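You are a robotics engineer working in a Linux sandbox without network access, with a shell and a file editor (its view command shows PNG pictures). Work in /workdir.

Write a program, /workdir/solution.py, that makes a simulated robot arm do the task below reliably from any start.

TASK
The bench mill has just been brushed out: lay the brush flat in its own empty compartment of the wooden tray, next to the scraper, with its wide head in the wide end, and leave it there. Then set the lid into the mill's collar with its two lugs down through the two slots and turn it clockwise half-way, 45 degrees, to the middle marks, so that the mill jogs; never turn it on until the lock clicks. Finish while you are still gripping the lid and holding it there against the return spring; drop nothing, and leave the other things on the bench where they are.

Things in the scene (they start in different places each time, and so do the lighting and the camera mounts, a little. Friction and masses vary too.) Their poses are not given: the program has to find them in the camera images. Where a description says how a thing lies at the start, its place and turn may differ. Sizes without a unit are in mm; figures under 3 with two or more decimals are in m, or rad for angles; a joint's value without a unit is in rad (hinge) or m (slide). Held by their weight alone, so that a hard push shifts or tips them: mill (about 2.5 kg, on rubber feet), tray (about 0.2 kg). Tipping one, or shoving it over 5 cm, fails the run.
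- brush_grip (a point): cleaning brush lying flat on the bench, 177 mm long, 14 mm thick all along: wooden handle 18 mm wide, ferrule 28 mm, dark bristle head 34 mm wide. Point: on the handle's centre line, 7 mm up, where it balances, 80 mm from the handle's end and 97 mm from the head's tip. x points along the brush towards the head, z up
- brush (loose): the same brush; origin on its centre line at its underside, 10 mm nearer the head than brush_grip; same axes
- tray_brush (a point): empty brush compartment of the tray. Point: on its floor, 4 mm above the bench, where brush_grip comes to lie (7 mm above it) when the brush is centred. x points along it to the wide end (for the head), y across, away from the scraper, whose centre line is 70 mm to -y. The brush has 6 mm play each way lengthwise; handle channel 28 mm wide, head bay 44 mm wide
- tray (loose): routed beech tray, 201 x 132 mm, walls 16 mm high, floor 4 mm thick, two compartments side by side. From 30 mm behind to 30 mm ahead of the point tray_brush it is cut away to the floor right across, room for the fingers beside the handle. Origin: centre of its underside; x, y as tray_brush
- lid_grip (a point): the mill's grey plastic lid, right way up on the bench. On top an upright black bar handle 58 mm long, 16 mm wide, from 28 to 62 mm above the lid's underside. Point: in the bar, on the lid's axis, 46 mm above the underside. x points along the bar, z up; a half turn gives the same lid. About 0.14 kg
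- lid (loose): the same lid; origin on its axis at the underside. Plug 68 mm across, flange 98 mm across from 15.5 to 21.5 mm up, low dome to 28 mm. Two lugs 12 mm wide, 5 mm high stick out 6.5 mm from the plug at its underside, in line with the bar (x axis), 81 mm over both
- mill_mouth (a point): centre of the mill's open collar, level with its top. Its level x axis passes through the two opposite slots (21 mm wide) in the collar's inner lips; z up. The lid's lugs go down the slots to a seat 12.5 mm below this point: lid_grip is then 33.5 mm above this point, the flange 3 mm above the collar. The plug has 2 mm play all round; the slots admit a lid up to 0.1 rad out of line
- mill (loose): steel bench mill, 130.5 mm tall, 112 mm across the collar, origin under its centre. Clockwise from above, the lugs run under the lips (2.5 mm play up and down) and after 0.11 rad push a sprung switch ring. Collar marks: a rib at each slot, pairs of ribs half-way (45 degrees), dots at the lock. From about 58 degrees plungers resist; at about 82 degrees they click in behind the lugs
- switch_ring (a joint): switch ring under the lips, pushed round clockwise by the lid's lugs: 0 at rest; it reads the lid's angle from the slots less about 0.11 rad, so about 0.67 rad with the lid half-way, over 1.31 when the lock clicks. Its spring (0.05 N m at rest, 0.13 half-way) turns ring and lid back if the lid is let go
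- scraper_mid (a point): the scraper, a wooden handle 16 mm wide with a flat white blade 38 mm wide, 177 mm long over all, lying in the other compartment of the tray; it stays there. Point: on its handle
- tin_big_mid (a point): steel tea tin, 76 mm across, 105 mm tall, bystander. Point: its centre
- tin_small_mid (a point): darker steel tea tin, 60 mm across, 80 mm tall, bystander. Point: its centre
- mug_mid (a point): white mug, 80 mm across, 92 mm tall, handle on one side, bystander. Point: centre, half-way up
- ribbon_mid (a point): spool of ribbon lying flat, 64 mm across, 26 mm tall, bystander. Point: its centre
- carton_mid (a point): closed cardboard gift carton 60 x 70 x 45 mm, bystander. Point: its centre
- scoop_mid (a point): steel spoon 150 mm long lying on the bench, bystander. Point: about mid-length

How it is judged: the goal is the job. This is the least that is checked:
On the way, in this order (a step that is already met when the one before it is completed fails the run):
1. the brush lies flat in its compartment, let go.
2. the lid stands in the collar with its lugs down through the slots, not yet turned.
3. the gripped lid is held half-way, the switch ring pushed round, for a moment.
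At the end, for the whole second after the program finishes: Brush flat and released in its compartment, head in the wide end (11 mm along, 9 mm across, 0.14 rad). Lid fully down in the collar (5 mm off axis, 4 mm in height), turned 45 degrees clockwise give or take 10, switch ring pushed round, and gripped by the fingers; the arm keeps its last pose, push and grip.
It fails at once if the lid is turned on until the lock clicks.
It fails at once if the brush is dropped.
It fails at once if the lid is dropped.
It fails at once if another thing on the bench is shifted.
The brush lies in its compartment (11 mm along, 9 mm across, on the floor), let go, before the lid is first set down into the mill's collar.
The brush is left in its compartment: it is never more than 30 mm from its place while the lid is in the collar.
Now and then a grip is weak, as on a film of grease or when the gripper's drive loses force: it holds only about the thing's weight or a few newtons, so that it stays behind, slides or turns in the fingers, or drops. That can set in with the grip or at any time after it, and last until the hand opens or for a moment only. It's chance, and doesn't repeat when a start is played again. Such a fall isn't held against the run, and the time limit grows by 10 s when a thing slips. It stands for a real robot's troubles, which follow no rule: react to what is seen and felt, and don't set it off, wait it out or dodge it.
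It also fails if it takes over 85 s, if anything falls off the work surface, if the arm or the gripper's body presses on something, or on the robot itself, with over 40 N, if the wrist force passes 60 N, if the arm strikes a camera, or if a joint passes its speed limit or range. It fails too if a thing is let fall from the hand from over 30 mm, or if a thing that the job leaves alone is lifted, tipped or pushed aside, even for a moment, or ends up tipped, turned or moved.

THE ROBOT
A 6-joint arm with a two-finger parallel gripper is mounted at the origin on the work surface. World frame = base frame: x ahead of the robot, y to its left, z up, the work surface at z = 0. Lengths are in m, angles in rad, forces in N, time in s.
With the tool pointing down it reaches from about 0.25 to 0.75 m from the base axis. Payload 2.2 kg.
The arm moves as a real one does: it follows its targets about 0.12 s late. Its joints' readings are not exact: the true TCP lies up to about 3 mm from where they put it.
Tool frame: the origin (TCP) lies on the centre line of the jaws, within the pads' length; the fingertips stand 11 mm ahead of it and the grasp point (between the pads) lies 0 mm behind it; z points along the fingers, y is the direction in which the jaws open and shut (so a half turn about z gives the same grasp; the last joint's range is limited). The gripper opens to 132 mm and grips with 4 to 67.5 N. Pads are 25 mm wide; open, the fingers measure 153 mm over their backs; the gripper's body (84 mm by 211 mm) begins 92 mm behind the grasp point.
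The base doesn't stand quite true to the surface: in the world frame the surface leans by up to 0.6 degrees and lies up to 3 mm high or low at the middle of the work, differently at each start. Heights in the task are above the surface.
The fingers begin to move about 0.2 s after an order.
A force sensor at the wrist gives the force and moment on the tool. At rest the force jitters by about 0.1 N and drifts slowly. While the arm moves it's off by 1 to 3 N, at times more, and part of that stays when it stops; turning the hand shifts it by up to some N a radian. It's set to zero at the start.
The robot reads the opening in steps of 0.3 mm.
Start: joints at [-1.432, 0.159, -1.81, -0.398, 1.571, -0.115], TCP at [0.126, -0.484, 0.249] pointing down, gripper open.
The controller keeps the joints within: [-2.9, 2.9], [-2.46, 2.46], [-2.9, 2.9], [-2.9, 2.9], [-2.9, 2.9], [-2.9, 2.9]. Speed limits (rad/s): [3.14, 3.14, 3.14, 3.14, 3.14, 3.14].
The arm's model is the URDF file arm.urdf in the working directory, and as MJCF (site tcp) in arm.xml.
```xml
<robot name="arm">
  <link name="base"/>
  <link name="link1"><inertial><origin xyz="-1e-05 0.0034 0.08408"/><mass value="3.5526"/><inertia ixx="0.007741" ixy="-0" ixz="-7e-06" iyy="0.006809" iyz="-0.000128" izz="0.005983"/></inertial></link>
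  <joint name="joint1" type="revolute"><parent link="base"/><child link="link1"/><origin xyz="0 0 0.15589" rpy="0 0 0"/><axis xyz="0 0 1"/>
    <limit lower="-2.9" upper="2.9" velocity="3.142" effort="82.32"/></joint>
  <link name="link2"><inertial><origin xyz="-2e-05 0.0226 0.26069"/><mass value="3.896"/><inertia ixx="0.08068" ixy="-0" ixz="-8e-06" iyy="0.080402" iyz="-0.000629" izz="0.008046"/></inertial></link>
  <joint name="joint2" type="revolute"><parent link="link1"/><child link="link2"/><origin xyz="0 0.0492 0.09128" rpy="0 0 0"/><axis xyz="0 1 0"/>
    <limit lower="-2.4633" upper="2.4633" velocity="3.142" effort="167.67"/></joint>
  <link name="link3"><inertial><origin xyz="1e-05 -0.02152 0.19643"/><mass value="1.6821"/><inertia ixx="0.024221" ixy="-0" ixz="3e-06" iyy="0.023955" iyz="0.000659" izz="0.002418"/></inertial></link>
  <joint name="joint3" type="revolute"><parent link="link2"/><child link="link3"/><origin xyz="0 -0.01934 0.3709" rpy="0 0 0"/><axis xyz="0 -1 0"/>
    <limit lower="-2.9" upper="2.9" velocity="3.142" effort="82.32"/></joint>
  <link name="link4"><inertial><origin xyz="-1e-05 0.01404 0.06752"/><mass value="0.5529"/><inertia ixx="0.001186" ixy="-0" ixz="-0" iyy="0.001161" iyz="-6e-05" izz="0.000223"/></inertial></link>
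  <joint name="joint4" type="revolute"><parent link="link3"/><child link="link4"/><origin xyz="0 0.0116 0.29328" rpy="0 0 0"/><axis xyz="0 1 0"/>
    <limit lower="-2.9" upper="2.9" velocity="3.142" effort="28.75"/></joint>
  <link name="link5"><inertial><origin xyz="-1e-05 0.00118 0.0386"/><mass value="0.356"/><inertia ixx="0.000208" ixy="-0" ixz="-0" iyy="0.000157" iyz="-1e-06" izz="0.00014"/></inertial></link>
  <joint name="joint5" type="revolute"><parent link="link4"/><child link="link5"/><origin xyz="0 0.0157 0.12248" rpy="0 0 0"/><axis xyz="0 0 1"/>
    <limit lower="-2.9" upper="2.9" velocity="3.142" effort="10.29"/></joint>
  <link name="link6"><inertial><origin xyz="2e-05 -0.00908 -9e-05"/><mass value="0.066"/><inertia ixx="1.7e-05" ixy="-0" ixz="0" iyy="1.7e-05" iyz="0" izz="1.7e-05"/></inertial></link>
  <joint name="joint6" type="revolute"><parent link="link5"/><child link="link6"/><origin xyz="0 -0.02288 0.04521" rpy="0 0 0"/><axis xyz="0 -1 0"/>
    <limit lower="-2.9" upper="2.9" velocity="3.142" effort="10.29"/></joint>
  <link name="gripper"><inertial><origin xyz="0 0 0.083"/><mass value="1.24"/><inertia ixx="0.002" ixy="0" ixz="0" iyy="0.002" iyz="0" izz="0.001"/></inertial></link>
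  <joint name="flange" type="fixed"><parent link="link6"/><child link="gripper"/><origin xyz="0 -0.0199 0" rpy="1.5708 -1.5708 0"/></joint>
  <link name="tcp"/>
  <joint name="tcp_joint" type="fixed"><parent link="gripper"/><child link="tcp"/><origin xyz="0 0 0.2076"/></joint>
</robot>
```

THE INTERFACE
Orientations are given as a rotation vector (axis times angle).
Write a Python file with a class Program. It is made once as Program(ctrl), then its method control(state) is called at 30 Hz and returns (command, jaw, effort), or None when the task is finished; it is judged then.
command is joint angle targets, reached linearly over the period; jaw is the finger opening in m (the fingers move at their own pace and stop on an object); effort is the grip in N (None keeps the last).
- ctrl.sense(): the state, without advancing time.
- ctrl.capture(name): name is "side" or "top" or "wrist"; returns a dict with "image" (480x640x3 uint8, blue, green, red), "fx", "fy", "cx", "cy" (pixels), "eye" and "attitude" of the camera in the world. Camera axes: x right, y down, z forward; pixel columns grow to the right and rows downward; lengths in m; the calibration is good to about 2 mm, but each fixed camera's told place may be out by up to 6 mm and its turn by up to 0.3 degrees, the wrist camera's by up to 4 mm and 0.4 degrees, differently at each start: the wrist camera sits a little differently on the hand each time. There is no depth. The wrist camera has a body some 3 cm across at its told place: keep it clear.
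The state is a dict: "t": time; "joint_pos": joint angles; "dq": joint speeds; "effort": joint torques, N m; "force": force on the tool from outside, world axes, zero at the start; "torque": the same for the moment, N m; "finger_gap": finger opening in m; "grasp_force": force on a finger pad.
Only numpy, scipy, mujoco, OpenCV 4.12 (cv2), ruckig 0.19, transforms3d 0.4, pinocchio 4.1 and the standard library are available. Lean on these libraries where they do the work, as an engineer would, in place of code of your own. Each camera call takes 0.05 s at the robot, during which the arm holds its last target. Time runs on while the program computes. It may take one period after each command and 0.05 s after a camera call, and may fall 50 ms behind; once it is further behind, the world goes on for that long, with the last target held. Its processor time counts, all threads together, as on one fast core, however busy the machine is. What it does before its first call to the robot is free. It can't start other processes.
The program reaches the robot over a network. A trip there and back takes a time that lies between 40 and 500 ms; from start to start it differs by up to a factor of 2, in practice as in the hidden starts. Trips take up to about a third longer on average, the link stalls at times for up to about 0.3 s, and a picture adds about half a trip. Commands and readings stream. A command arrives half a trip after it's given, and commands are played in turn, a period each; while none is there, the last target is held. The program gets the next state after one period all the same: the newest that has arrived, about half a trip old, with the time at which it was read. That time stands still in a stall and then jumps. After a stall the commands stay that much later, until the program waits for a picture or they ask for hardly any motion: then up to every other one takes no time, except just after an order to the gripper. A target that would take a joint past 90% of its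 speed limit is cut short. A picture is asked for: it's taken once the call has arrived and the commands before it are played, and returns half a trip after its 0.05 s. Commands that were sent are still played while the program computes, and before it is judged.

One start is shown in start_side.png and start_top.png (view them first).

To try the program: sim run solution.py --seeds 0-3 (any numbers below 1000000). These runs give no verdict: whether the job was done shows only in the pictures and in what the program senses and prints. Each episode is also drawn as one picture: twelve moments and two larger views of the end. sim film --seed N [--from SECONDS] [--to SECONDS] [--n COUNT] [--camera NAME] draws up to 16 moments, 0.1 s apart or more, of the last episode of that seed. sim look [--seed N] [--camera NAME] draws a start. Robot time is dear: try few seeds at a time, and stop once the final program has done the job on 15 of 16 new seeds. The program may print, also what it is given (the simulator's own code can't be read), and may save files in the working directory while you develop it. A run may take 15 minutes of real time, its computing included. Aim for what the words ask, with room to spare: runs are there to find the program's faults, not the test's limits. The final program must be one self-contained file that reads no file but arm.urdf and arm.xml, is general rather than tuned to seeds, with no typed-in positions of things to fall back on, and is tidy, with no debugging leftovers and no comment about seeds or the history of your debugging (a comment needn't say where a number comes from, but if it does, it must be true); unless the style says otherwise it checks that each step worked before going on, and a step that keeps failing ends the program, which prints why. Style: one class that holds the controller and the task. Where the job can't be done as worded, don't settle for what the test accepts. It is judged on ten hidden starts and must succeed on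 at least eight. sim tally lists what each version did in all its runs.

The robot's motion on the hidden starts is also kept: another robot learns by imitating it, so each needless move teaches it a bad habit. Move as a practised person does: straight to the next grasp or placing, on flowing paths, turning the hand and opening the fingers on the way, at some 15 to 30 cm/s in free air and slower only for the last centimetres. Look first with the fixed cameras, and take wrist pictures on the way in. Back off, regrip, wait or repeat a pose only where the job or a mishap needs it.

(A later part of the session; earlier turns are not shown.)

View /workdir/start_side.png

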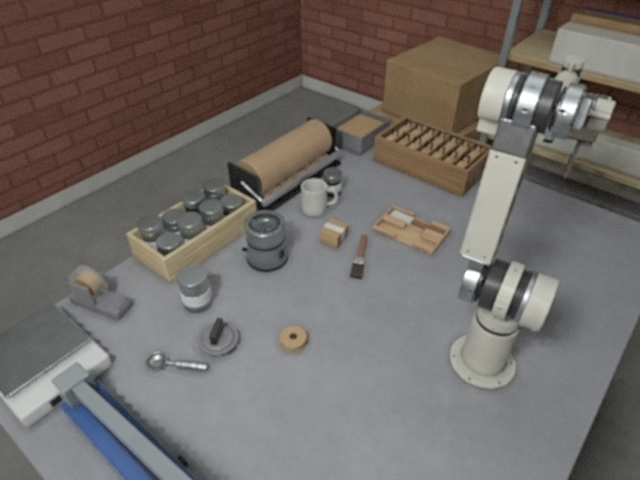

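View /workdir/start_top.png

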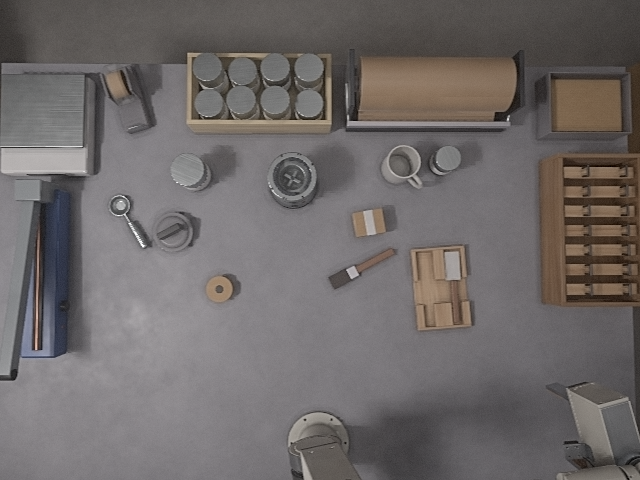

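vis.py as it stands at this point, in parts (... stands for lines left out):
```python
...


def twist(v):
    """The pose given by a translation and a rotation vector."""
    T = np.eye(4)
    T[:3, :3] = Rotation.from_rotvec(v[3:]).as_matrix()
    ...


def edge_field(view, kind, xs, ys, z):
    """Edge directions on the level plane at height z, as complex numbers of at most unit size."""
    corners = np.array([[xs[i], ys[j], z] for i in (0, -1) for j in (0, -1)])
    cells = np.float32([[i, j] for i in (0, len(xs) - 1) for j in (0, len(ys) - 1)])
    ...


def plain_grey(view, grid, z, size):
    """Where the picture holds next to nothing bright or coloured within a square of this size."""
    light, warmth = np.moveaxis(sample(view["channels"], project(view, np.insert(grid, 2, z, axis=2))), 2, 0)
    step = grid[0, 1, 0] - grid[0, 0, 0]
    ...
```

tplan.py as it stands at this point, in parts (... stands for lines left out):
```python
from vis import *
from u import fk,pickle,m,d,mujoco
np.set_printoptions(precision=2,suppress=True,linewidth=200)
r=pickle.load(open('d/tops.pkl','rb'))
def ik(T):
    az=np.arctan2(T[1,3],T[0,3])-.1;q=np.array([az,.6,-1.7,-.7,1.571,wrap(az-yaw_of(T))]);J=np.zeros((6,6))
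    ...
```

```bash
cd /workdir; cat > solution.py <<'E'
"""Lay the brush in its tray, then set the lid into the mill and hold it turned half-way.

The top camera finds the things; one wrist picture on each way in measures them by fitting their
known edges. The arm is stiff and the link slow, so things are set down with a light grip that
lets them slide in the fingers. Lengths are in m, except in the shape tables, which are in mm.
"""
import itertools

import cv2
import mujoco
import numpy as np
from scipy import fft
from scipy.spatial.transform import Rotation

cv2.setNumThreads(1)

MM = 1e-3
RATE = 30
TRIES = 4

SPEED, ACCELERATION = 0.28, 0.7
TURN_LEVER = 0.125                  # a turn of 1 rad counts as this much path
CRUISE_HEIGHT = 0.12                # nothing but the mill is this tall
JOINT_LIMITS = np.array([2.87, 2.43, 2.75, 2.25, 2.87, 2.87])   # joints 3 and 4 kept from folding up

CARRY_GRIP, LIGHT_GRIP, TURN_GRIP = 20.0, 9.0, 35.0
OPENING = {"brush": 0.028, "lid": 0.042}
GRIP_WIDTH = {"brush": 0.018, "lid": 0.016}
LOOK_BACK = {"brush": 0.095, "lid": 0.07}     # distance from the grasp at which the wrist camera looks
LID_GRIP_HEIGHT = 0.055             # leaves the bar room to slide up between the fingers
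RIM_HEIGHT, SEAT_HEIGHT = 0.1305, 0.118
HALF_WAY = np.radians(45)
UPRIGHTS = {"mill": (0.057, 0.1315), "mug": (0.045, 0.092), "tin": (0.040, 0.105)}   # radius, height


# ---------------------------------------------------------------- poses (4 x 4 matrices)

def pose(xyz=(0, 0, 0), yaw=0.0, pitch=0.0, roll=0.0):
    T = np.eye(4)
    T[:3, :3] = Rotation.from_euler("ZYX", [yaw, pitch, roll]).as_matrix()
    T[:3, 3] = xyz
    return T


def twist(v):
    """The pose given by a translation and a rotation vector."""
    T = np.eye(4)
    T[:3, :3] = Rotation.from_rotvec(v[3:]).as_matrix()
    T[:3, 3] = v[:3]
    return T


def untwist(T):
    return np.r_[T[:3, 3], Rotation.from_matrix(T[:3, :3]).as_rotvec()]


def apply(T, points):
    return points @ T[:3, :3].T + T[:3, 3]


def raised(T, height):
    return pose([0, 0, height]) @ T


def yaw_of(T):
    return np.arctan2(T[1, 0], T[0, 0])


def levelled(T):
    return pose(T[:3, 3], yaw_of(T))


def wrap(angle, period=2 * np.pi):
    return (angle + period / 2) % period - period / 2


inv = np.linalg.inv
DOWN = pose(roll=np.pi)
COMPARTMENT = pose([-8.5 * MM, 35 * MM, 4 * MM])    # the brush's place in the tray


def hand_coords(T):
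    """x, y, z, yaw, pitch, roll of the hand, the yaw chosen within the last joint's range."""
    yaw, pitch, roll = Rotation.from_matrix((T @ DOWN)[:3, :3]).as_euler("ZYX")
    base = np.arctan2(T[1, 3], T[0, 3]) - 0.1
    return np.r_[T[:3, 3], base + wrap(yaw - base), pitch, roll]


def hand_pose(coords):
    return pose(coords[:3], *coords[3:]) @ DOWN


# ---------------------------------------------------------------- shapes
# A shape is a list of edges (kind, points, tangents). Seen from above, an edge has its inside on
# the left, and its kind says how that differs from the outside: "warm" (wood-coloured), "dark",
# "light" or in "any" way. Origins are on the underside; the brush's is below its balance point.

def lines(kind, *segments, spacing=3.0):
    points, tangents = [], []
    for a, b in np.array(segments, float):
        length = np.linalg.norm(b - a)
        n = max(2, round(length / spacing))
        points.append(a + np.outer((np.arange(n) + 0.5) / n, b - a))
        tangents.append(np.tile((b - a) / length, (n, 1)))
    return kind, np.vstack(points) * MM, np.vstack(tangents)


def outline(x0, x1, y0, y1, z, sides=(0, 1, 2, 3)):
    """Sides of a level rectangle: 0 is at y0, 1 at x1, 2 at y1, 3 at x0."""
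    corners = [(x0, y0, z), (x1, y0, z), (x1, y1, z), (x0, y1, z)]
    return [(corners[i], corners[(i + 1) % 4]) for i in sides]


def circle(kind, radius, z):
    a = np.linspace(0, 2 * np.pi, round(2 * radius), endpoint=False)
    return (kind, np.c_[radius * np.cos(a), radius * np.sin(a), z + 0 * a] * MM,
            np.c_[-np.sin(a), np.cos(a), 0 * a])


def finger_edges(gap):
    """Outlines of the pads and of the fingers' backs in the tool frame, as the wrist camera sees them."""
    y, pads, backs = gap / MM / 2, [], []
    for side in (-1, 1):
        pad = [(11.2, side * (y + 2.5), 10.4), (11.2, side * y, 10.4), (-11.2, side * y, 10.4),
               (-11.2, side * y, -49), (-11.2, side * (y + 3), -49)][::side]
        back = [(12.5, side * (y + 11.1), -60), (12.5, side * (y + 9.4), 10.4), (12.5, side * (y + 3.2), 10.4)]
        pads += zip(pad, pad[1:])
        backs += zip(back, back[1:])
    return [lines("any", *pads, spacing=0.8), lines("any", *backs, spacing=0.8)]


SHAPES = {
    "brush": [lines("warm", *outline(-80, 25, -9, 9, 13), spacing=2),
              lines("any", *outline(25.5, 47, -14, 14, 14), *outline(47, 97, -17, 17, 14, (0, 1, 2)), spacing=2)],
    "brush on wood": [lines("dark", *outline(-80, 25, -9, 9, 13, (0, 2, 3))),
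                      lines("dark", *outline(47, 97, -17, 17, 14))],
    "tray": [lines("warm", *outline(-100.5, 100.5, -66, 66, 16), *outline(87, 17, -54, -16, 16))],
    "tray walls": [lines("any", *outline(-100.5, -38.5, -66, 66, 16, (0, 2, 3)),
                         *outline(21.5, 100.5, -66, 66, 16, (0, 1, 2))),
                   lines("dark", *(side for y in (-35, 35) for side in
                                   outline(-94.5, -38.5, y - 14, y + 14, 16, (0, 2, 3))
                                   + outline(21.5, 94.5, y - 22, y + 22, 16, (0, 1, 2))))],
    "lid": [lines("dark", *outline(-28.8, 28.8, -7.8, 7.8, 61.3), spacing=1.5),
            circle("any", 48.7, 21), circle("any", 39.7, 22)],
    "mill": [circle("light", 54.3, 130.5), circle("dark", 43.6, 130.5), circle("any", 36, 130.5)],
    "mug": [circle("light", 40, 92), circle("dark", 34, 92)],
    "tin": [circle("any", 38, 105)],
}


def block(x, y, z, spacing=7.0):
    """Points all over a box, given by its three ranges in mm."""
    axes = [np.linspace(a, b, max(2, round(abs(b - a) / spacing) + 1)) for a, b in (x, y, z)]
    return np.stack(np.meshgrid(*axes), -1).reshape(-1, 3) * MM


def finger_blocks(gap):
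    """The two fingers and their two carriages."""
    y = gap / MM / 2
    return [block(x, (side * y, side * (y + width)), z) for side in (-1, 1)
            for x, width, z in (((-12.5, 12.5), 12, (-90, 11)), ((-22, 22), 38, (-99, -90)))]


HOUSING = np.vstack([block((-27, 27), (-106, 106), (-114, -106)), block((-10, 10), (-104, 104), (-104, -104)),
                     block((-27, 27), (-106, 106), (-190, -130), 25), block((-60, -27), (-15, 15), (-120, -92), 15),
                     block((68, 102), (-14, 22), (-205, -171), 17)])
BULK = {"brush": np.vstack([block((-80, 25), (-9, 9), (0, 14)), block((25, 97), (-17, 17), (0, 14))]),
        "lid": np.vstack([circle("any", r, z)[1][::2] for r, z in ((41, 0), (49, 15.5), (49, 21.5))]
                         + [block((-29, 29), (-8, 8), (62, 62))])}


# ---------------------------------------------------------------- pictures

def make_view(shot):
    """A picture as log brightness and warmth, with its camera and a mask of its unhidden part."""
    image = cv2.GaussianBlur(shot["image"].astype(np.float32), (0, 0), 0.7) + 12
    total = image[..., 0] + image[..., 1] + image[..., 2]
    channels = cv2.merge([np.log(total), 4 * (image[..., 2] - image[..., 0]) / total])
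    return dict(channels=channels, camera=twist(np.r_[shot["eye"], shot["attitude"]]),
                focal=np.array([shot["fx"], shot["fy"]]), centre=np.array([shot["cx"], shot["cy"]]),
                clear=np.ones(total.shape, np.float32))


def project(view, points):
    local = apply(inv(view["camera"]), points)
    return view["focal"] * local[..., :2] / np.maximum(local[..., 2:], 0.01) + view["centre"]


def sample(image, pixels, border=cv2.BORDER_REPLICATE):
    return cv2.remap(image, pixels.astype(np.float32), None, cv2.INTER_LINEAR, borderMode=border)


def hide(view, points):
    cv2.fillConvexPoly(view["clear"], cv2.convexHull(np.rint(project(view, points)).astype(np.int32)), 0)


def edge_pixels(view, T, points, tangents):
    """Edge points in the picture, with unit steps along the edge and towards its inside."""
    pixels = project(view, apply(T, points))
    along = project(view, apply(T, points + MM * tangents)) - pixels
    along /= np.linalg.norm(along, axis=1, keepdims=True)
    return pixels, along, np.c_[along[:, 1], -along[:, 0]]


def contrast(kind, channels):
    """The quantity that rises towards the inside of an edge of this kind."""
    return channels[..., 1] if kind == "warm" else channels[..., 0] * (-1 if kind == "dark" else 1)


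def edge_field(view, kind, xs, ys, z):
    """Edge directions on the level plane at height z, as complex numbers of at most unit size."""
    corners = np.array([[xs[i], ys[j], z] for i in (0, -1) for j in (0, -1)])
    cells = np.float32([[i, j] for i in (0, len(xs) - 1) for j in (0, len(ys) - 1)])
    warp = cv2.getPerspectiveTransform(cells, project(view, corners).astype(np.float32))
    size, flags = (len(xs), len(ys)), cv2.INTER_LINEAR | cv2.WARP_INVERSE_MAP
    plane = cv2.warpPerspective(view["channels"], warp, size, flags=flags, borderMode=cv2.BORDER_REPLICATE)
    plane = cv2.GaussianBlur(contrast(kind, plane), (0, 0), 0.7) / 8
    slope = cv2.Sobel(plane, -1, 1, 0) + np.complex64(1j) * cv2.Sobel(plane, -1, 0, 1)
    field = (slope / np.hypot(abs(slope), 0.015)) ** 2 if kind == "any" else slope / np.hypot(abs(slope), 0.03)
    return field * cv2.warpPerspective(view["clear"], warp, size, flags=flags)


def search(view, shape, centre, half, step, yaws, allowed=None):
    """The best level pose of a shape within centre +- half, and its score (at most 1)."""
    pad = int(max(np.linalg.norm(p[:, :2], axis=1).max() for _, p, _ in shape) / step) + 2
    sizes = [fft.next_fast_len(2 * (round(h / step) + pad) + 1) for h in half]
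    xs, ys = (c + step * (np.arange(n) - n // 2) for c, n in zip(centre, sizes))
    spectra = [fft.fft2(edge_field(view, kind, xs, ys, centre[2] + p[0, 2])) for kind, p, _ in shape]
    grid = np.dstack(np.meshgrid(xs, ys))
    inside = (abs(grid - centre[:2]) <= np.add(half, step / 2)).all(2)
    barred = ~(inside if allowed is None else inside & allowed(grid))
    best, found = -np.inf, None
    for yaw in yaws:
        total = 0
        for (kind, points, tangents), spectrum in zip(shape, spectra):
            at = (points[:, 0] + 1j * points[:, 1]) * np.exp(1j * yaw) / step
            inward = 1j * (tangents[:, 0] + 1j * tangents[:, 1]) * np.exp(1j * yaw)
            template = np.zeros(spectrum.shape, np.complex64)
            np.add.at(template, (np.rint(at.imag).astype(int), np.rint(at.real).astype(int)),
                      (inward ** 2 if kind == "any" else inward) / len(points))
            total = total + spectrum * fft.fft2(template).conj()
        score = np.where(barred, -1, fft.ifft2(total).real / len(shape))
        cell = np.unravel_index(score.argmax(), score.shape)
        if score[cell] > best:
            best, found = score[cell], pose([*grid[cell], centre[2]], yaw)
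    return found, best


def refine(view, shape, start, freedom, reaches=(5, 4, 3, 2, 2)):
    """Fit a shape's edges to the picture, looking for them within each reach (pixels) in turn.
    freedom is how far each of the start pose's own six coordinates may be out.
    Returns the pose and the share of the visible edge that fits."""
    kinds = np.concatenate([[kind] * len(p) for kind, p, _ in shape])
    points, tangents = (np.vstack([edge[k] for edge in shape]) for k in (1, 2))
    stiffness = 1 / np.maximum(freedom, 1e-6) ** 2
    x = np.zeros(6)
    for reach in reaches:
        pixels, along, inward = edge_pixels(view, start @ twist(x), points, tangents)
        offsets = np.arange(-reach - 1, reach + 1.01, 0.25)
        probes = pixels[:, None] + offsets[:, None] * inward[:, None]
        profile = sum(sample(view["channels"], probes + s * along[:, None]) for s in (-1.5, 0, 1.5)) / 3
        slope, offsets = profile[:, 4:] - profile[:, :-4], offsets[2:-2]
        strength = np.linalg.norm(slope, axis=2)
        for kind in ("warm", "dark", "light"):
            strength[kinds == kind] = contrast(kind, slope[kinds == kind])
        peak = np.pad((strength[:, 1:-1] >= strength[:, :-2]) & (strength[:, 1:-1] > strength[:, 2:]),
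                      ((0, 0), (1, 1)))
        merit = peak * np.sqrt(np.maximum(strength, 0)) * np.exp(-0.5 * (offsets / reach) ** 2)
        miss = offsets[merit.argmax(1)]
        visible = sample(view["clear"], probes, cv2.BORDER_CONSTANT).min(1) > 0.99
        trust = visible * np.clip(merit.max(1) ** 2 / 0.06, 0, 1)
        J = np.stack([((project(view, apply(start @ twist(x + 1e-4 * e), points)) - pixels) * inward).sum(1)
                      for e in np.eye(6)], 1) / 1e-4
        dx = np.zeros(6)
        for _ in range(5):
            weight = trust / (1 + ((miss - J @ dx) / (0.3 * reach)) ** 2) ** 2
            dx = np.linalg.solve(J.T @ (J * weight[:, None]) + np.diag(stiffness),
                                 J.T @ (weight * miss) - stiffness * x)
        x += dx
    fits = (trust > 0.3) & (abs(miss - J @ dx) < 1.2)
    return start @ twist(x), fits.sum() / max(visible.sum(), 0.3 * len(points))


def plain_grey(view, grid, z, size):
    """Where the picture holds next to nothing bright or coloured within a square of this size."""
    light, warmth = cv2.split(sample(view["channels"], project(view, np.insert(grid, 2, z, axis=2))))
    step = grid[0, 1, 0] - grid[0, 0, 0]
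    bench = cv2.medianBlur(np.uint8(np.exp(light) / 3.2), 2 * round(0.12 / step) + 1) * 3.2
    odd = (light > np.log(bench + 1) + 0.25) | (abs(warmth - np.median(warmth)) > 0.15)
    return cv2.blur(odd.astype(np.float32), (round(size / step),) * 2) < 0.06


def slot_yaw(view, mill):
    """The direction of the mill's slots, from the dark marks on its collar, and how well they match."""
    angles = np.radians(np.arange(0, 360, 0.5))
    radii = np.linspace(51, 53.5, 4)[:, None] * MM
    ring = np.dstack([radii * np.cos(angles), radii * np.sin(angles), np.full((4, 720), RIM_HEIGHT)])
    pixels = project(view, ring + mill[:3, 3])
    light = cv2.GaussianBlur(np.tile(sample(view["channels"], pixels)[..., 0].mean(0), 3)[None], (0, 0), 1.2)
    dark = cv2.morphologyEx(light, cv2.MORPH_BLACKHAT, np.ones((1, 21), np.uint8))[0, 720:1440]
    dark = np.tanh(dark / 0.5) * (sample(view["clear"], pixels, cv2.BORDER_CONSTANT).min(0) > 0.99)
    marks = sum(np.exp(-0.5 * (wrap(angles - np.radians(at), np.pi) / np.radians(width)) ** 2)
                for at, width in ((0, 1.3), (-42, 1.0), (-48, 1.0), (-86, 1.7)))
    marks, dark = marks - marks.mean(), dark - dark.mean()
    match = np.fft.irfft(np.fft.rfft(dark) * np.fft.rfft(marks).conj())
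    match /= np.linalg.norm(dark) * np.linalg.norm(marks) + 1e-9
    return wrap(angles[match.argmax()], np.pi), match.max()


def mount_error(view, hand, gap):
    """Where the tool frame seems to be, judged by the fingers, when the wrist camera is taken to
    sit at its told place; and how well the fingers fit."""
    shape = finger_edges(gap)
    _, points, tangents = shape[0]
    pixels, _, inward = edge_pixels(view, hand, points, tangents)
    shifts = np.mgrid[-20:21, -20:21].reshape(2, -1).T
    inner, outer = (sample(view["channels"][..., 1], pixels + s * inward + shifts[:, None]) for s in (2, -2))
    shift = shifts[np.tanh((inner - outer) / 0.1).mean(1).argmax()]
    depth = apply(inv(view["camera"]) @ hand, points)[:, 2].mean()
    start = pose(view["camera"][:3, :2] @ (shift * depth / view["focal"])) @ hand
    seen, fit = refine(view, shape, start, [3 * MM] * 3 + [0.004] * 3, (4, 4, 3, 2, 2, 1.5))
    return inv(hand) @ seen, fit


# ---------------------------------------------------------------- paths and grasps

def path_lengths(path):
    return np.linalg.norm(np.diff(path, axis=0) * np.repeat([1, TURN_LEVER], 3), axis=1)


def rounded(waypoints, radius):
    """Closely spaced hand coordinates through the waypoints, with the corners rounded off."""
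    way = np.array(waypoints)
    way = way[np.r_[True, path_lengths(way) > 1e-5]]
    lengths, path = path_lengths(way), [way[:1]]
    u = np.linspace(0, 1, 25)[:, None]
    for i in range(1, len(way) - 1):
        before, after = (way[i] + (way[j] - way[i]) * min(0.49, radius / lengths[min(i, j)]) for j in (i - 1, i + 1))
        path.append((1 - u) ** 2 * before + 2 * u * (1 - u) * way[i] + u ** 2 * after)
    path = np.vstack(path + [way[-1:]])
    s = np.r_[0, np.cumsum(path_lengths(path))]
    return resample(path, s, np.linspace(0, s[-1], max(8, round(s[-1] / MM))))


def resample(path, old, new):
    return np.stack([np.interp(new, old, column) for column in path.T], 1)


def timed(path, slow_start, slow_end):
    """One set of coordinates per period. The slow stretches are given as (length, speed)."""
    s = np.r_[0, np.cumsum(path_lengths(path) + 1e-9)]
    bend = np.linalg.norm(np.gradient(np.gradient(path[:, :3], s, axis=0), s, axis=0), axis=1)
    cap = np.minimum(SPEED ** 2, 1.5 * ACCELERATION / (bend + 1e-9))
    cap[s < slow_start[0]] = slow_start[1] ** 2
    cap[s[-1] - s < slow_end[0]] = slow_end[1] ** 2
    cap[[0, -1]] = 0
    gain = 2 * ACCELERATION * s
    speed = np.sqrt(np.maximum(0, np.minimum(np.minimum.accumulate(cap - gain) + gain,
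                                             np.minimum.accumulate((cap + gain)[::-1])[::-1] - gain)))
    t = np.r_[0, np.cumsum(2 * np.diff(s) / (speed[1:] + speed[:-1]))]
    ticks = resample(path, t, np.arange(-3, t[-1] * RATE + 5) / RATE)
    window = np.array([1, 2, 2, 2, 1]) / 8
    return np.stack([np.convolve(column, window, "valid") for column in ticks.T], 1)


def brush_grasp(flip, pitch, roll, shift):
    """The hand in the brush's frame, and the pad area (mm2) that the higher finger gets on the handle."""
    T = pose(roll=roll) @ pose(pitch=pitch) @ pose(yaw=flip) @ DOWN
    back = OPENING["brush"] / MM / 2 + 9.5
    T[2, 3] = (2 if roll else 3) * MM - apply(T, block((-12.5, 12.5), (-back, back), (11, 11), 99))[:, 2].min()
    pads = [apply(T, block((-12, 12), (y, y), (-13.5, 10.5), 1)[::2]) for y in (-9, 9)]
    touching = [pad[pad[:, 2] < 14 * MM] for pad in pads]
    T[:2, 3] = [shift, 0] - np.vstack(touching)[:, :2].mean(0) * [1, 0]
    T[1, 3] = (9 * MM - T[2, 3]) * np.tan(roll)
    return T, min(map(len, touching))


def brush_grasps():
    """Ways to take the brush as (grasp, grasp once the pads have squared the handle, cost), best first."""
    ways = []
    for flip, pitch, roll, shift in itertools.product(
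            (0, np.pi), np.radians(np.arange(-30, 31, 6)), np.radians(np.arange(-18, 19, 1.5)), (0, -8 * MM, 8 * MM)):
        grasp, area = brush_grasp(flip, pitch, roll, shift)
        if area >= 70:
            squared = pose([0, 0, 9 * MM], roll=-roll) @ raised(grasp, -9 * MM)
            ways.append((grasp, squared, 275 / area + (pitch / 0.4) ** 2 + abs(roll) + abs(shift) / (20 * MM)))
    return sorted(ways, key=lambda way: way[2])


class Program:
    def __init__(self, ctrl):
        self.ctrl = ctrl
        self.model = mujoco.MjModel.from_xml_path("arm.xml")
        self.data = mujoco.MjData(self.model)
        self.brush_grasps = brush_grasps()
        self.state = ctrl.sense()
        self.q = np.array(self.state["joint_pos"])
        self.home = self.fk(self.q)
        self.coords = hand_coords(self.home)        # the commanded hand
        self.jaw, self.effort = self.state["finger_gap"], CARRY_GRIP
        self.things = {}                            # world poses by name
        self.load, self.held = None, None           # what is in the hand, and its pose in the tool frame
        self.mount, self.mount_errors = None, []
        self.top_error = np.zeros(3)
        self.steps = self.task()

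    def control(self, state):
        self.state = state
        try:
            next(self.steps)
        except StopIteration:
            return None
        except RuntimeError as reason:
            print("Giving up:", reason)
            return None
        return self.q, self.jaw, self.effort

    # ------------------------------------------------------------ the task

    def task(self):
        self.survey()
        for _ in range(TRIES):
            yield from self.stow_brush()
            yield from self.go_to_lid()
            if self.brush_is_stowed(make_view(self.ctrl.capture("top"))):
                break
            self.note("the brush is not in its place")
            yield from self.find_again("brush")
        else:
            raise RuntimeError("the brush does not stay in its compartment")
        for _ in range(TRIES):
            if (yield from self.pick_lid()) and (yield from self.seat_lid()):
                yield from self.turn_lid()
                return
            yield from self.find_again("lid")
            yield from self.go_to_lid()
        raise RuntimeError("could not get the lid into the collar")

    def stow_brush(self):
        for _ in range(TRIES):
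            if self.in_compartment(self.things["brush"]):
                return
            if (yield from self.pick_brush()) and (yield from self.lay_brush()):
                return
            yield from self.find_again("brush")
        raise RuntimeError("could not get the brush into the tray")

    def pick_brush(self):
        grasp, _ = self.plan_brush()
        self.jaw = OPENING["brush"]
        yield from self.travel(self.things["brush"] @ grasp @ pose([0, 0, -LOOK_BACK["brush"]]))
        if not self.measure("brush", self.wrist_view()):
            return self.note("the wrist camera does not see the brush")
        grasp, squared = self.plan_brush(like=grasp)
        return (yield from self.take("brush", grasp, squared))

    def lay_brush(self):
        place = self.things["tray"] @ COMPARTMENT
        if not self.reachable(place @ inv(self.held), slack=0.02):
            yield from self.put_back(self.turning_place())
            return self.note("the wrist's range calls for a new grip on the brush")
        lookout = raised(place @ inv(self.held), 0.02) @ pose([0, 0, -0.06])
        if not (yield from self.travel(lookout)):
            return self.note("lost the brush on the way")
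        view = self.wrist_view()
        seen = self.measure_held(view)
        if not self.holding():
            return self.note("lost the brush over the tray")
        if not seen or abs(inv(self.held)[0, 3]) > 0.02:
            yield from self.put_back(self.things["brush"])
            return self.note("the brush had slipped in the fingers")
        if not self.measure("tray", view):
            raise RuntimeError("the wrist camera does not see the tray")
        return (yield from self.set_down(self.things["tray"] @ COMPARTMENT))

    def go_to_lid(self):
        lid = self.things["lid"]
        yield from self.travel(raised(lid @ self.lid_grasp(), LOOK_BACK["lid"]), opening=OPENING["lid"])

    def pick_lid(self):
        if not self.measure("lid", self.wrist_view()):
            return self.note("the wrist camera does not see the lid")
        grasp = self.lid_grasp()
        return (yield from self.take("lid", grasp, grasp))

    def seat_lid(self):
        """Carry the lid to the mill and lower it through the slots until it stands on the seat."""
        if self.on_seat(self.things["lid"]):
            return True
        nudge = np.zeros(3)
        for _ in range(TRIES):
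            self.effort = CARRY_GRIP
            if not (yield from self.travel(self.mill_lookout())):
                return self.note("lost the lid on the way")
            yield from self.pause(0.1)
            view = self.wrist_view()
            seen = self.measure_held(view)
            if not self.holding():
                return self.note("lost the lid beside the mill")
            if not seen:
                yield from self.put_back(self.things["lid"])
                return self.note("the lid had slipped in the fingers")
            if not self.measure("mill", view):
                raise RuntimeError("the wrist camera does not see the collar")
            contact = yield from self.lower_lid(nudge)
            if not self.holding():
                return self.note("lost the lid over the collar")
            if contact is None:
                self.measure_held(self.wrist_view())
            lid = (self.fk(self.state["joint_pos"]) if contact is None else contact["hand"]) @ self.held
            if self.on_seat(lid):
                self.things["lid"] = lid
                self.held = inv(hand_pose(self.coords)) @ lid
                if contact is None or inv(self.held)[2, 3] > LID_GRIP_HEIGHT + 0.008:
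                    yield from self.regrip_lid()
                return True
            self.note("the lid did not go down to the seat")
            if contact is not None:
                nudge -= 1.5 * MM * contact["side"]
        raise RuntimeError("the lid does not go through the slots")

    def lower_lid(self, nudge):
        """Lower the lightly gripped lid a little past the seat. Returns the first contact, if one is felt."""
        seat = pose(nudge) @ self.seat() @ inv(self.held)
        rim = seat[2, 3] + RIM_HEIGHT - SEAT_HEIGHT
        free, contact = self.state, None

        def blocked():
            nonlocal free, contact
            hand = self.fk(self.state["joint_pos"])
            push, moment = (self.state[k] - free[k] for k in ("force", "torque"))
            if hand[2, 3] > rim + 3 * MM:
                free = self.state
            elif contact is None and push[2] > 3.5:
                side = np.cross([0, 0, 1], moment - np.cross([0, 0, -LID_GRIP_HEIGHT], push))
                contact = dict(hand=hand, side=side / (np.linalg.norm(side) + 1e-9))
            return contact is not None or not self.holding()

        self.effort = LIGHT_GRIP
        above = raised(seat, max(self.coords[2], rim + 0.02) - seat[2, 3])
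        path = self.path([above, raised(seat, -2.5 * MM)], radius=0.03)
        if (yield from self.follow(path, blocked, slow_end=(0.024, 0.022))):
            yield from self.settle(blocked)
        return contact

    def turn_lid(self):
        """Turn the seated lid half-way and hold it there."""
        for _ in range(TRIES):
            self.effort = TURN_GRIP
            start = hand_pose(self.coords)
            lid = start @ self.held
            angle = wrap(yaw_of(self.seat()) - yaw_of(lid)) - HALF_WAY
            arc = [raised(lid, MM * min(1, 6 * u)) @ pose(yaw=angle * u) @ inv(self.held)
                   for u in np.linspace(0, 1, 13)[1:]]
            before = self.state

            def jammed():
                return np.linalg.norm(self.state["force"] - before["force"]) > 35

            turned = yield from self.follow(self.path(arc), jammed, slow_end=(1.0, 0.1))
            yield from self.settle()
            yield from self.pause(0.3)
            spring = self.state["torque"][2] - before["torque"][2]
            if turned and self.gripping() and spring > 0.04:
                self.note(f"holding the lid half-way against {spring:.2f} N m")
                return
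            self.note("the lid is not held half-way")
            yield from self.follow(self.path([start]), slow_end=(1.0, 0.12))
            yield from self.regrip_lid()
        raise RuntimeError("could not hold the lid half-way")

    def regrip_lid(self):
        """Let go of the lid standing in the collar and take a fresh grip on it."""
        lid = hand_pose(self.coords) @ self.held
        yield from self.release(OPENING["lid"])
        grasp = pose([0, 0, LID_GRIP_HEIGHT], yaw_of(inv(self.held))) @ DOWN
        yield from self.follow(self.path([lid @ grasp]), slow_end=(1.0, 0.05))
        if not (yield from self.close("lid", inv(grasp))):
            raise RuntimeError("could not grip the lid in the collar")

    def note(self, message):
        print(f"{self.state['t']:.1f} s: {message}")
        return False

    # ------------------------------------------------------------ taking and setting down

    def take(self, name, grasp, squared):
        """Go in along the fingers and close them on a thing."""
        target = self.things[name] @ grasp
        bumped = self.force_guard(10)
        path = self.path([target @ pose([0, 0, -0.045]), target])
        if not (yield from self.follow(path, bumped, slow_end=(0.012, 0.045))):
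            return self.note(f"bumped into something on the way to the {name}")
        self.effort = CARRY_GRIP
        return (yield from self.close(name, inv(squared))) or self.note(f"no firm grip on the {name}")

    def close(self, name, held):
        self.load, self.held = name, held
        for _ in range(2):
            self.jaw = 0.0
            yield from self.wait_for(lambda: self.gripping() or not self.holding(), 1.5)
            if self.gripping():
                return True
            yield from self.release(OPENING[name])
            self.load = name
        self.load = None
        return False

    def release(self, opening):
        self.jaw, self.load = opening, None
        if not (yield from self.wait_for(lambda: self.state["finger_gap"] > opening - 4 * MM, 2.0)):
            raise RuntimeError("the fingers do not open")

    def holding(self):
        return self.state["finger_gap"] > 0.01

    def gripping(self):
        """The pads lie flat on the thing and press on it."""
        error = self.state["finger_gap"] - GRIP_WIDTH[self.load]
        return -2 * MM < error < (3.5 if self.load == "brush" else 1.5) * MM and self.state["grasp_force"] > 0.5 * self.effort

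    def set_down(self, place):
        """Lower the lightly gripped thing onto its place and let go."""
        name, target = self.load, place @ inv(self.held)
        tips = apply(target, np.vstack(finger_blocks(GRIP_WIDTH[name])))[:, 2].min()
        target = raised(target, max(0, place[2, 3] + 2 * MM - tips))
        self.effort = LIGHT_GRIP
        bumped = self.force_guard(8)

        def blocked():
            return bumped() and self.fk(self.state["joint_pos"])[2, 3] > target[2, 3] + 4 * MM or not self.holding()

        path = self.path([raised(target, 0.04), target])
        down = yield from self.follow(path, blocked, slow_end=(0.018, 0.04))
        if down:
            yield from self.pause(0.1)
        yield from self.release(OPENING[name])
        self.things[name] = place
        return down or self.note(f"the {name} did not get all the way down")

    def put_back(self, place):
        """Set the thing in the hand down on the bench, to take it anew."""
        if (yield from self.travel(raised(place @ inv(self.held), 0.07))):
            yield from self.set_down(place)

    # ------------------------------------------------------------ planning

    def plan_brush(self, like=None):
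        """The best grasp that keeps the hand clear of the tall things, at the brush and at the tray."""
        brush, place = self.things["brush"], self.things["tray"] @ COMPARTMENT
        hand = np.vstack([HOUSING, *finger_blocks(OPENING["brush"])])
        if like is None:
            turns = {flip: abs(hand_coords(brush @ pose(yaw=flip) @ DOWN)[3] - self.coords[3]) for flip in (0, np.pi)}
            ways = sorted(self.brush_grasps, key=lambda way: way[2] + 0.2 * turns[0 if way[0][0, 0] > 0 else np.pi])
        else:
            ways = [way for way in self.brush_grasps if way[0][0, 0] * like[0, 0] > 0]
        fallback = None
        for grasp, squared, _ in ways:
            if self.clearance(apply(brush @ grasp, hand), 3 * MM) < 3 * MM or not self.reachable(brush @ grasp):
                continue
            if self.clearance(apply(place @ squared, hand)) > 3 * MM and self.reachable(place @ squared):
                return grasp, squared
            fallback = fallback or (grasp, squared)
        if fallback is None:
            raise RuntimeError("no grasp on the brush leaves room for the hand")
        return fallback

    def turning_place(self):
        """A bare spot of bench where the brush can be laid pointing sideways."""
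        xs, ys = np.arange(0.1, 0.8, 0.005), np.arange(-0.6, 0.6, 0.005)
        grid = np.dstack(np.meshgrid(xs, ys))
        taken = ~plain_grey(self.first_view, grid, 0.0, 0.03) | (np.linalg.norm(grid, axis=2) < 0.15)
        for thing in self.things.values():
            taken |= np.linalg.norm(grid - thing[:2, 3], axis=2) < 0.07
        room = cv2.distanceTransform(np.uint8(~taken), cv2.DIST_L2, 5) * 0.005
        radius = np.linalg.norm(grid, axis=2)
        room[(radius < 0.32) | (radius > 0.6) | (grid[..., 0] < 0.25)] = 0
        x, y = grid[np.unravel_index(room.argmax(), room.shape)]
        if room.max() < 0.105:
            raise RuntimeError("no room on the bench to take the brush anew")
        return pose([x, y, self.things["brush"][2, 3] + 2 * MM], np.arctan2(y, x) + np.pi / 2)

    def seat(self):
        """The lid's pose on the seat, with its x axis the way round that points away from the base."""
        mill = self.things["mill"]
        outward = np.arctan2(mill[1, 3], mill[0, 3])
        return pose(mill[:3, 3] + [0, 0, SEAT_HEIGHT], outward + wrap(yaw_of(mill) - outward, np.pi))

    def on_seat(self, lid):
        offset = lid[:3, 3] - self.seat()[:3, 3]
        return np.linalg.norm(offset[:2]) < 6 * MM and abs(offset[2]) < 5.5 * MM

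    def in_compartment(self, brush):
        offset = inv(self.things["tray"] @ COMPARTMENT) @ brush
        return (abs(offset[:3, 3]) < [8 * MM, 6 * MM, 6 * MM]).all() and abs(yaw_of(offset)) < 0.09

    def lid_grasp(self):
        """The way round to take the lid that needs the least turning from here to the mill."""
        def turning(grasp):
            hand = self.things["lid"] @ grasp
            yaw = hand_coords(hand)[3]
            return abs(yaw - self.coords[3]) + 1.1 * abs(yaw - yaw_of(self.seat())) + 9 * (not self.reachable(hand))

        if abs(wrap(yaw_of(self.things["lid"]) - yaw_of(self.seat()))) > np.pi / 2:
            self.things["lid"] = self.things["lid"] @ pose(yaw=np.pi)
        if not self.on_seat(self.things["lid"]):
            flip = min((0, np.pi), key=lambda flip: turning(pose([0, 0, LID_GRIP_HEIGHT], flip) @ DOWN))
            self.things["lid"] = self.things["lid"] @ pose(yaw=flip)
        return pose([0, 0, LID_GRIP_HEIGHT]) @ DOWN

    def mill_lookout(self):
        """The hand short of the mill, where the wrist camera sees the collar past the lid."""
        height = RIM_HEIGHT - SEAT_HEIGHT + 0.028
        options = [self.seat() @ pose([-0.06, side * 0.065, height]) @ inv(self.held) for side in (-1, 1)]
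        return min(options, key=lambda T: np.linalg.norm(T[:2, 3] - self.coords[:2]))

    def clearance(self, points, spare=0.0):
        """The least distance from the points to the tall things, taken to be wider by spare."""
        least = np.inf
        for name, (radius, height) in UPRIGHTS.items():
            x, y, z = self.things[name][:3, 3]
            sideways = np.hypot(points[..., 0] - x, points[..., 1] - y) - radius - spare
            least = min(least, np.maximum(sideways, points[..., 2] - z - height).min())
        return least

    # ------------------------------------------------------------ seeing

    def survey(self):
        self.wrist_view()
        self.first_view = make_view(self.ctrl.capture("top"))
        for name in ("tray", "mill", "mug", "brush", "lid", "tin"):
            self.things[name], score = self.locate(name, self.first_view)
            if score < 0.4 and name not in ("mug", "tin"):
                raise RuntimeError(f"the top camera does not see the {name}")
        mill = self.things["mill"]
        self.things["mill"] = pose(mill[:3, 3], slot_yaw(self.first_view, mill)[0])

    def locate(self, name, view, centre=(0.45, 0, 0), half=(0.3, 0.58)):
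        """Look for a thing anywhere within the arm's reach. Returns its rough pose and a score."""
        step, yaws = {"tray": (0.005, np.arange(0, 360, 6)), "brush": (0.004, np.arange(0, 360, 6)),
                      "lid": (0.0025, np.arange(0, 180, 15))}.get(name, (0.0025, [0]))

        def allowed(grid):
            radius = np.linalg.norm(grid, axis=2)
            ok = (radius > 0.2) & (radius < (0.8 if name in ("brush", "lid") else 0.88))
            for other in {"mill", "mug", "lid"} & set(self.things) - {name}:
                ok &= np.linalg.norm(grid - self.things[other][:2, 3], axis=2) > 0.06
            if name == "brush":
                x, y, _ = np.moveaxis(apply(inv(self.things["tray"]), np.insert(grid, 2, 0, axis=2)), 2, 0)
                ok &= (abs(x) > 0.1) | (abs(y + 0.035) > 0.01)      # not the scraper
            return ok & plain_grey(view, grid, 0.02, 0.09) if name == "lid" else ok

        found, score = search(view, SHAPES[name], np.array(centre), half, step, np.radians(yaws), allowed)
        return refine(view, SHAPES[name], found, [5 * MM, 5 * MM, 0, 0, 0, 0.1], (2, 2, 1.5))[0], score

    def wrist_view(self):
        """A wrist picture with the fingers masked. Empty fingers also serve to calibrate the camera."""
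        view = make_view(self.ctrl.capture("wrist"))
        self.state = self.ctrl.sense()
        gap = self.state["finger_gap"]
        if self.mount is None:
            self.mount = inv(self.home) @ view["camera"]
        view["hand"] = hand = view["camera"] @ inv(self.mount)
        if self.load is None:
            error, fit = mount_error(view, hand, gap)
            if fit > 0.75:
                self.mount_errors.append(untwist(error))
        if self.mount_errors:
            view["camera"] = hand @ inv(twist(np.median(self.mount_errors, axis=0))) @ self.mount
        for part in finger_blocks(gap) + [block((-27, 27), (-106, 106), (-107, -107), 99)]:
            hide(view, apply(hand, part))
        return view

    def measure(self, name, view):
        """Improve a thing's pose from a wrist picture. Returns whether it was seen."""
        shape = SHAPES["tray walls" if name == "tray" else name]
        rough = self.things[name]
        turns = {"mill": [0], "lid": np.arange(-40, 41, 5)}.get(name, np.arange(-4.5, 4.6, 1.5))
        start, _ = search(view, shape, rough[:3, 3], (0.022, 0.022), 1.25 * MM, yaw_of(rough) + np.radians(turns))
        found, fit = refine(view, shape, start, [3 * MM, 3 * MM, 4 * MM, 0, 0, 0.05 * (name != "mill")])
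        if name == "mill":
            yaw, match = slot_yaw(view, found)
            found, fit = pose(found[:3, 3], yaw), fit * (match > 0.3)
        if fit < 0.5:
            return False
        if not self.top_error.any():
            self.top_error = found[:3, 3] - rough[:3, 3]
            self.things = {other: pose(self.top_error) @ T for other, T in self.things.items()}
        self.things[name] = found
        return True

    def measure_held(self, view):
        """See how the load lies in the fingers, then mask it. Returns whether it was seen."""
        shape, expected = SHAPES[self.load], view["hand"] @ self.held
        across = expected[:2, 1]

        def between_jaws(grid):
            return abs((grid - expected[:2, 3]) @ across) < MM

        start, _ = max((search(view, shape, expected[:3, 3] + [0, 0, dz * MM], (0.02, 0.02), 1.25 * MM,
                               [yaw_of(expected)], between_jaws) for dz in (0, -5, -10, -15, 5, 10, 15)),
                       key=lambda result: result[1])
        found, fit = refine(view, shape, start, [3 * MM, 0.5 * MM, 3 * MM, 0, 0.005, 0.005])
        if fit > 0.5:
            self.held = inv(view["hand"]) @ found
        hide(view, apply(view["hand"] @ self.held, BULK[self.load]))
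        return fit > 0.5

    def brush_is_stowed(self, view):
        """Check in a top picture that the brush lies in its compartment."""
        tray = pose(-self.top_error) @ self.things["tray"]
        tray, _ = search(view, SHAPES["tray"], tray[:3, 3], (0.015, 0.015), 0.002, [yaw_of(tray)])
        tray, _ = refine(view, SHAPES["tray"], tray, [3 * MM, 3 * MM, 0, 0, 0, 0.03], (2, 2, 1.5))
        place = tray @ COMPARTMENT
        brush, score = search(view, SHAPES["brush on wood"], place[:3, 3], (0.025, 0.025), 0.002,
                              yaw_of(place) + np.radians(np.arange(-10, 11, 2)))
        return score > 0.5 and self.in_compartment(self.things["tray"] @ inv(tray) @ brush)

    def find_again(self, name):
        """After a mishap: look from the wrist, then from the top, then from the top with the arm aside."""
        self.jaw, self.load = OPENING[name], None
        floor = self.things["tray"][2, 3]
        over_mill = np.linalg.norm(self.coords[:2] - self.things["mill"][:2, 3]) < 0.12
        height = max(self.coords[2], (0.24 if over_mill and name == "lid" else 0.13))
        yield from self.follow(self.path([raised(hand_pose(self.coords), height - self.coords[2])]))
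        yield from self.pause(0.3)
        for camera in ("wrist", "top", "aside"):
            if camera == "aside":
                yield from self.travel(self.home)
            if camera == "wrist":
                view = self.wrist_view()
                results = [self.locate(name, view, (*self.coords[:2], floor), (0.2, 0.2))]
            else:
                view = make_view(self.ctrl.capture("top"))
                view["camera"] = pose(self.top_error) @ view["camera"]
                if name == "brush" and self.brush_is_stowed(view):
                    self.things[name] = self.things["tray"] @ COMPARTMENT
                    return
                results = [self.locate(name, view, (0.45, 0, floor))]
            if name == "lid":
                results += [search(view, SHAPES[name], self.things["mill"][:3, 3] + [0, 0, z], (0.04, 0.04), 0.002,
                                   np.radians(np.arange(0, 180, 10))) for z in (SEAT_HEIGHT, RIM_HEIGHT)]
            found, score = max(results, key=lambda result: result[1])
            if score > (0.45 if camera == "aside" else 0.58):
                self.things[name] = found
                return
        raise RuntimeError(f"cannot find the {name} lying so that it can be picked up")

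    # ------------------------------------------------------------ moving

    def fk(self, q):
        self.data.qpos[:] = q
        mujoco.mj_kinematics(self.model, self.data)
        T = np.eye(4)
        T[:3, :3], T[:3, 3] = self.data.site("tcp").xmat.reshape(3, 3), self.data.site("tcp").xpos
        return T

    def ik(self, target, q):
        """Joint angles near q that put the hand at the target, or None."""
        J = np.zeros((6, 6))
        for _ in range(25):
            T = self.fk(q)
            error = np.r_[target[:3, 3] - T[:3, 3], Rotation.from_matrix(target[:3, :3] @ T[:3, :3].T).as_rotvec()]
            if abs(error).max() < 1e-5:
                return q
            mujoco.mj_comPos(self.model, self.data)
            mujoco.mj_jacSite(self.model, self.data, J[:3], J[3:], self.model.site("tcp").id)
            step = np.linalg.solve(J.T @ J + 1e-6 * np.eye(6), J.T @ error)
            q = q + step * min(1, 0.5 / abs(step).max())
        return None

    def reachable(self, hand, slack=0.0):
        base = np.arctan2(hand[1, 3], hand[0, 3]) - 0.1
        q = self.ik(hand, np.array([base, 0.6, -1.8, -0.8, np.pi / 2, base - hand_coords(hand)[3]]))
        return q is not None and (abs(q) < JOINT_LIMITS + slack).all() and q[2] < -0.7

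    def path(self, poses, radius=0.05):
        return rounded([self.coords] + [hand_coords(T) for T in poses], radius)

    def travel(self, goal, opening=None):
        """Go to a pose in an arc just high enough to pass over everything. False if the load is lost."""
        start = hand_pose(self.coords)
        body = np.vstack([HOUSING[::2], *finger_blocks(max(self.jaw, 0.02, opening or 0))]
                         + ([apply(self.held, BULK[self.load])] if self.load else []))
        margin = min(0.015, *(self.clearance(apply(T, body)) - MM for T in (start, goal)))
        for height in CRUISE_HEIGHT + np.arange(0, 0.1, 0.015):
            tops = [raised(T, max(0, height - apply(T, body)[:, 2].min())) for T in (start, goal)]
            path = self.path(tops + [goal], radius=0.07)
            if self.clearance(np.array([apply(hand_pose(c), body) for c in path[::15]])) > margin:
                break

        def lost():
            if opening and self.coords[2] > start[2, 3] + 0.03:
                self.jaw = opening
            return self.load is not None and not self.holding()

        arrived = yield from self.follow(path, lost, slow_start=(0.012, 0.07))
        self.jaw = opening or self.jaw
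        return arrived

    def follow(self, path, stop=None, slow_start=(0, SPEED), slow_end=(0, SPEED)):
        """Move along a path. If stop() turns true, brake along it and return False."""
        ticks = timed(path, slow_start, slow_end)
        at, rate, stopped = 0.0, 1.0, False
        while at < len(ticks) - 1 and rate > 0:
            stopped = stopped or (stop is not None and stop())
            if stopped:
                speed = path_lengths(ticks[int(at):int(at) + 2])[0] * RATE
                rate = max(0.0, rate - 2 * ACCELERATION / RATE / (speed + 1e-6))
            at += rate
            self.coords = resample(ticks, np.arange(len(ticks)), [at])[0]
            q = self.ik(hand_pose(self.coords), self.q)
            if q is None:
                raise RuntimeError("the path leaves the arm's reach")
            self.q = q
            yield
        return not stopped

    def force_guard(self, limit):
        before = self.state["force"]
        return lambda: np.linalg.norm(self.state["force"] - before) > limit

    def settle(self, stop=lambda: False):
        """Wait until the readings show the arm at rest on its target."""
        def arrived():
            error = untwist(inv(hand_pose(self.coords)) @ self.fk(self.state["joint_pos"]))
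            return (np.linalg.norm(error * np.repeat([1, TURN_LEVER], 3)) < 1.5 * MM
                    and abs(self.state["dq"]).max() < 0.015)

        yield from self.wait_for(lambda: stop() or arrived(), 1.2)

    def wait_for(self, condition, seconds):
        for _ in range(round(seconds * RATE)):
            if condition():
                return True
            yield
        return False

    def pause(self, seconds):
        for _ in range(round(seconds * RATE)):
            yield
E
cat > devtail.txt <<'E'


import pickle, time
_P = Program
class _C:
    def __init__(s, c): s.c = c; s.shots = []
    def sense(s): return s.c.sense()
    def capture(s, n):
        r = s.c.capture(n); s.shots.append((n, r, s.c.sense())); return r
_ref = refine
FITS = []
def refine(view, shape, start, *a, **k):
    T, f = _ref(view, shape, start, *a, **k)
    FITS.append((len(PROG.ctrl.shots) - 1, view["camera"].copy(), [e[1] for e in shape], T, f, next((k for k, v in SHAPES.items() if v is shape), "fingers"), start))
    return T, f
class Program(_P):
    def __init__(s, c):
        global PROG
        PROG = s; s.log = []; s.ev = []
        super().__init__(_C(c))
    def note(s, m):
        s.ev.append((len(s.log), m)); return super().note(m)
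    def control(s, st):
        t = time.process_time()
        try: r = super().control(st)
        except Exception:
            import traceback; traceback.print_exc(file=__import__('sys').stdout); r = None
        g, names = s.steps, []
        while g is not None and hasattr(g, 'gi_code'): names.append(g.gi_code.co_name); g = g.gi_yieldfrom
        s.log.append(dict(st=st, q=s.q.copy(), coords=s.coords.copy(), jaw=s.jaw, effort=s.effort, where='/'.join(names[1:]), cpu=time.process_time() - t, held=None if s.load is None else s.held.copy()))
        if r is None:
            n = 'd/run_%d.pkl' % int(s.ctrl.shots[1][1]['eye'][0] * 1e7)
            print(n)
            pickle.dump(dict(log=s.log, shots=s.ctrl.shots, fits=FITS, things=s.things, ev=s.ev, me=s.mount_errors, top=s.top_error), open(n, 'wb'))
        return r
E
cat > dev.sh <<'E'
#!/bin/bash
cd /workdir; cat solution.py devtail.txt > dev.py; sim run dev.py --seeds $1 2>&1 | tee last.txt
python3 - <<'P'
import re,os
seed=None
for l in open('last.txt'):
    m=re.match(r'seed (\d+):',l)
    if m: seed=m[1]
    m=re.search(r'd/run_\d+.pkl',l)
    if m and os.path.exists(m[0]): os.replace(m[0],f'd/s{seed}.pkl')
P
E
chmod +x dev.sh
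cat > tplan.py <<'E'
import solution as S,pickle,numpy as np,time
from solution import *
np.set_printoptions(precision=2,suppress=True,linewidth=200)
st=pickle.load(open('d/p0.pkl','rb'))['st']
class C:
    def sense(s): return st
t=time.time();P=Program(C());print(time.time()-t,len(P.brush_grasps))
for s,v in pickle.load(open('d/tops.pkl','rb')).items():
    P.things=dict(v,tin=v['big']);t=time.time()
    try: g,sq=P.plan_brush()
    except RuntimeError as e: print(s,e);continue
    t=time.time()-t
    c=Rotation.from_matrix((g@DOWN)[:3,:3]).as_euler('XYZ',degrees=True)
    tips=[apply(g,np.array([[x,y,.011] for x in(-.0125,.0125)]))[:,2].min()*1e3 for y in(-.009,.009)]
    ok=P.reachable(v['tray']@COMPARTMENT@sq)
    if abs(c[:2]).max()>.1 or not ok or abs(c[2])<1: print(s,(apply(inv(v['brush']),v['mill'][:3,3])*1e3)[:2].round(),c.round(1),g[:3,3]*1e3,np.array(tips),ok,'%.2fs'%t)
L=pickle.load(open('d/p2.pkl','rb'))['log'];print(L[-30][0]['force']-L[-80][0]['force'],L[-30][0]['torque']-L[-80][0]['torque'])
E
python3 tplan.py
```

```text
1.9246127605438232 990
2 [ -19. -132.] [-10.5   0.  180. ] [ 0.   1.5 17.1] [7.92 4.64] True 0.05s
4 [-18. -99.] [-13.5   0.  180. ] [ 0.    2.2  18.18] [9.59 5.38] True 0.09s
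14 [  79. -114.] [  0.  -6. 180.] [-0.08 -0.   15.25] [3. 3.] True 0.01s
16 [-28. 103.] [ 13.5   0.  180. ] [-0.   -2.2  18.18] [5.38 9.59] True 0.11s
17 [ -29. -157.] [ -6.   0. 180.] [ 0.    0.67 15.4 ] [5.4  3.52] True 0.01s
18 [-114. -115.] [-0.  0.  0.] [-0. -0. 14.] [3. 3.] True 0.01s
19 [ -26. -100.] [-13.5   0.  180. ] [ 0.    2.2  18.18] [9.59 5.38] True 0.09s
20 [  -6. -142.] [ -9.   0. 180.] [ 0.    1.19 16.54] [7.08 4.27] True 0.03s
23 [  -4. -124.] [-10.5   0.  180. ] [ 0.   1.5 17.1] [7.92 4.64] True 0.05s
29 [-98. 123.] [-0.  0.  0.] [-0. -0. 14.] [3. 3.] True 0.01s
30 [ -32. -154.] [ -7.5   0.  180. ] [ 0.    0.92 15.97] [6.24 3.89] True 0.02s
31 [-176.  121.] [-0.  0.  0.] [-0. -0. 14.] [3. 3.] True 0.01s
34 [ -30. -104.] [-13.5   0.  180. ] [ 0.    2.2  18.18] [9.59 5.38] True 0.09s
35 [ -33. -134.] [-10.5   0.  180. ] [ 0.   1.5 17.1] [7.92 4.64] True 0.05s
36 [ -60. -133.] [ -1.5  12.  180. ] [ 0.12  0.18 15.97] [2.85 2.38] True 0.02s
37 [  37. -148.] [ -7.5   0.  180. ] [ 0.    0.92 15.97] [6.24 3.89] True 0.02s
39 no grasp on the brush leaves room for the hand
41 [   0. -126.] [-10.5   0.  180. ] [ 0.   1.5 17.1] [7.92 4.64] True 0.07s
42 [-213.  -21.] [-0.  0.  0.] [-0. -0. 14.] [3. 3.] True 0.01s
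43 [-183.   16.] [-0.  0.  0.] [-0. -0. 14.] [3. 3.] True 0.01s
45 [  23. -161.] [ -4.5   0.  180. ] [ 0.    0.46 14.81] [4.55 3.14] True 0.01s
48 [ -23. -120.] [-10.5   0.  180. ] [ 0.   1.5 17.1] [7.92 4.64] True 0.05s
50 [ -54. -133.] [ -6.   6. 180.] [ 0.04  0.8  16.64] [5.4  3.52] True 0.04s
52 [  62. -154.] [ -3.   0. 180.] [ 0.    0.27 14.21] [3.7  2.76] True 0.01s
53 [  27. -135.] [-10.5   0.  180. ] [ 0.   1.5 17.1] [7.92 4.64] True 0.05s
55 [-48.  99.] [ 13.5   0.  180. ] [-8.   -2.2  18.18] [5.38 9.59] True 0.18s
58 [  66. -143.] [ -1.5  -6.  180. ] [-0.07  0.15 14.86] [2.85 2.38] True 0.01s
[-16.28   0.54  35.86] [0.66 3.93 0.25]
```

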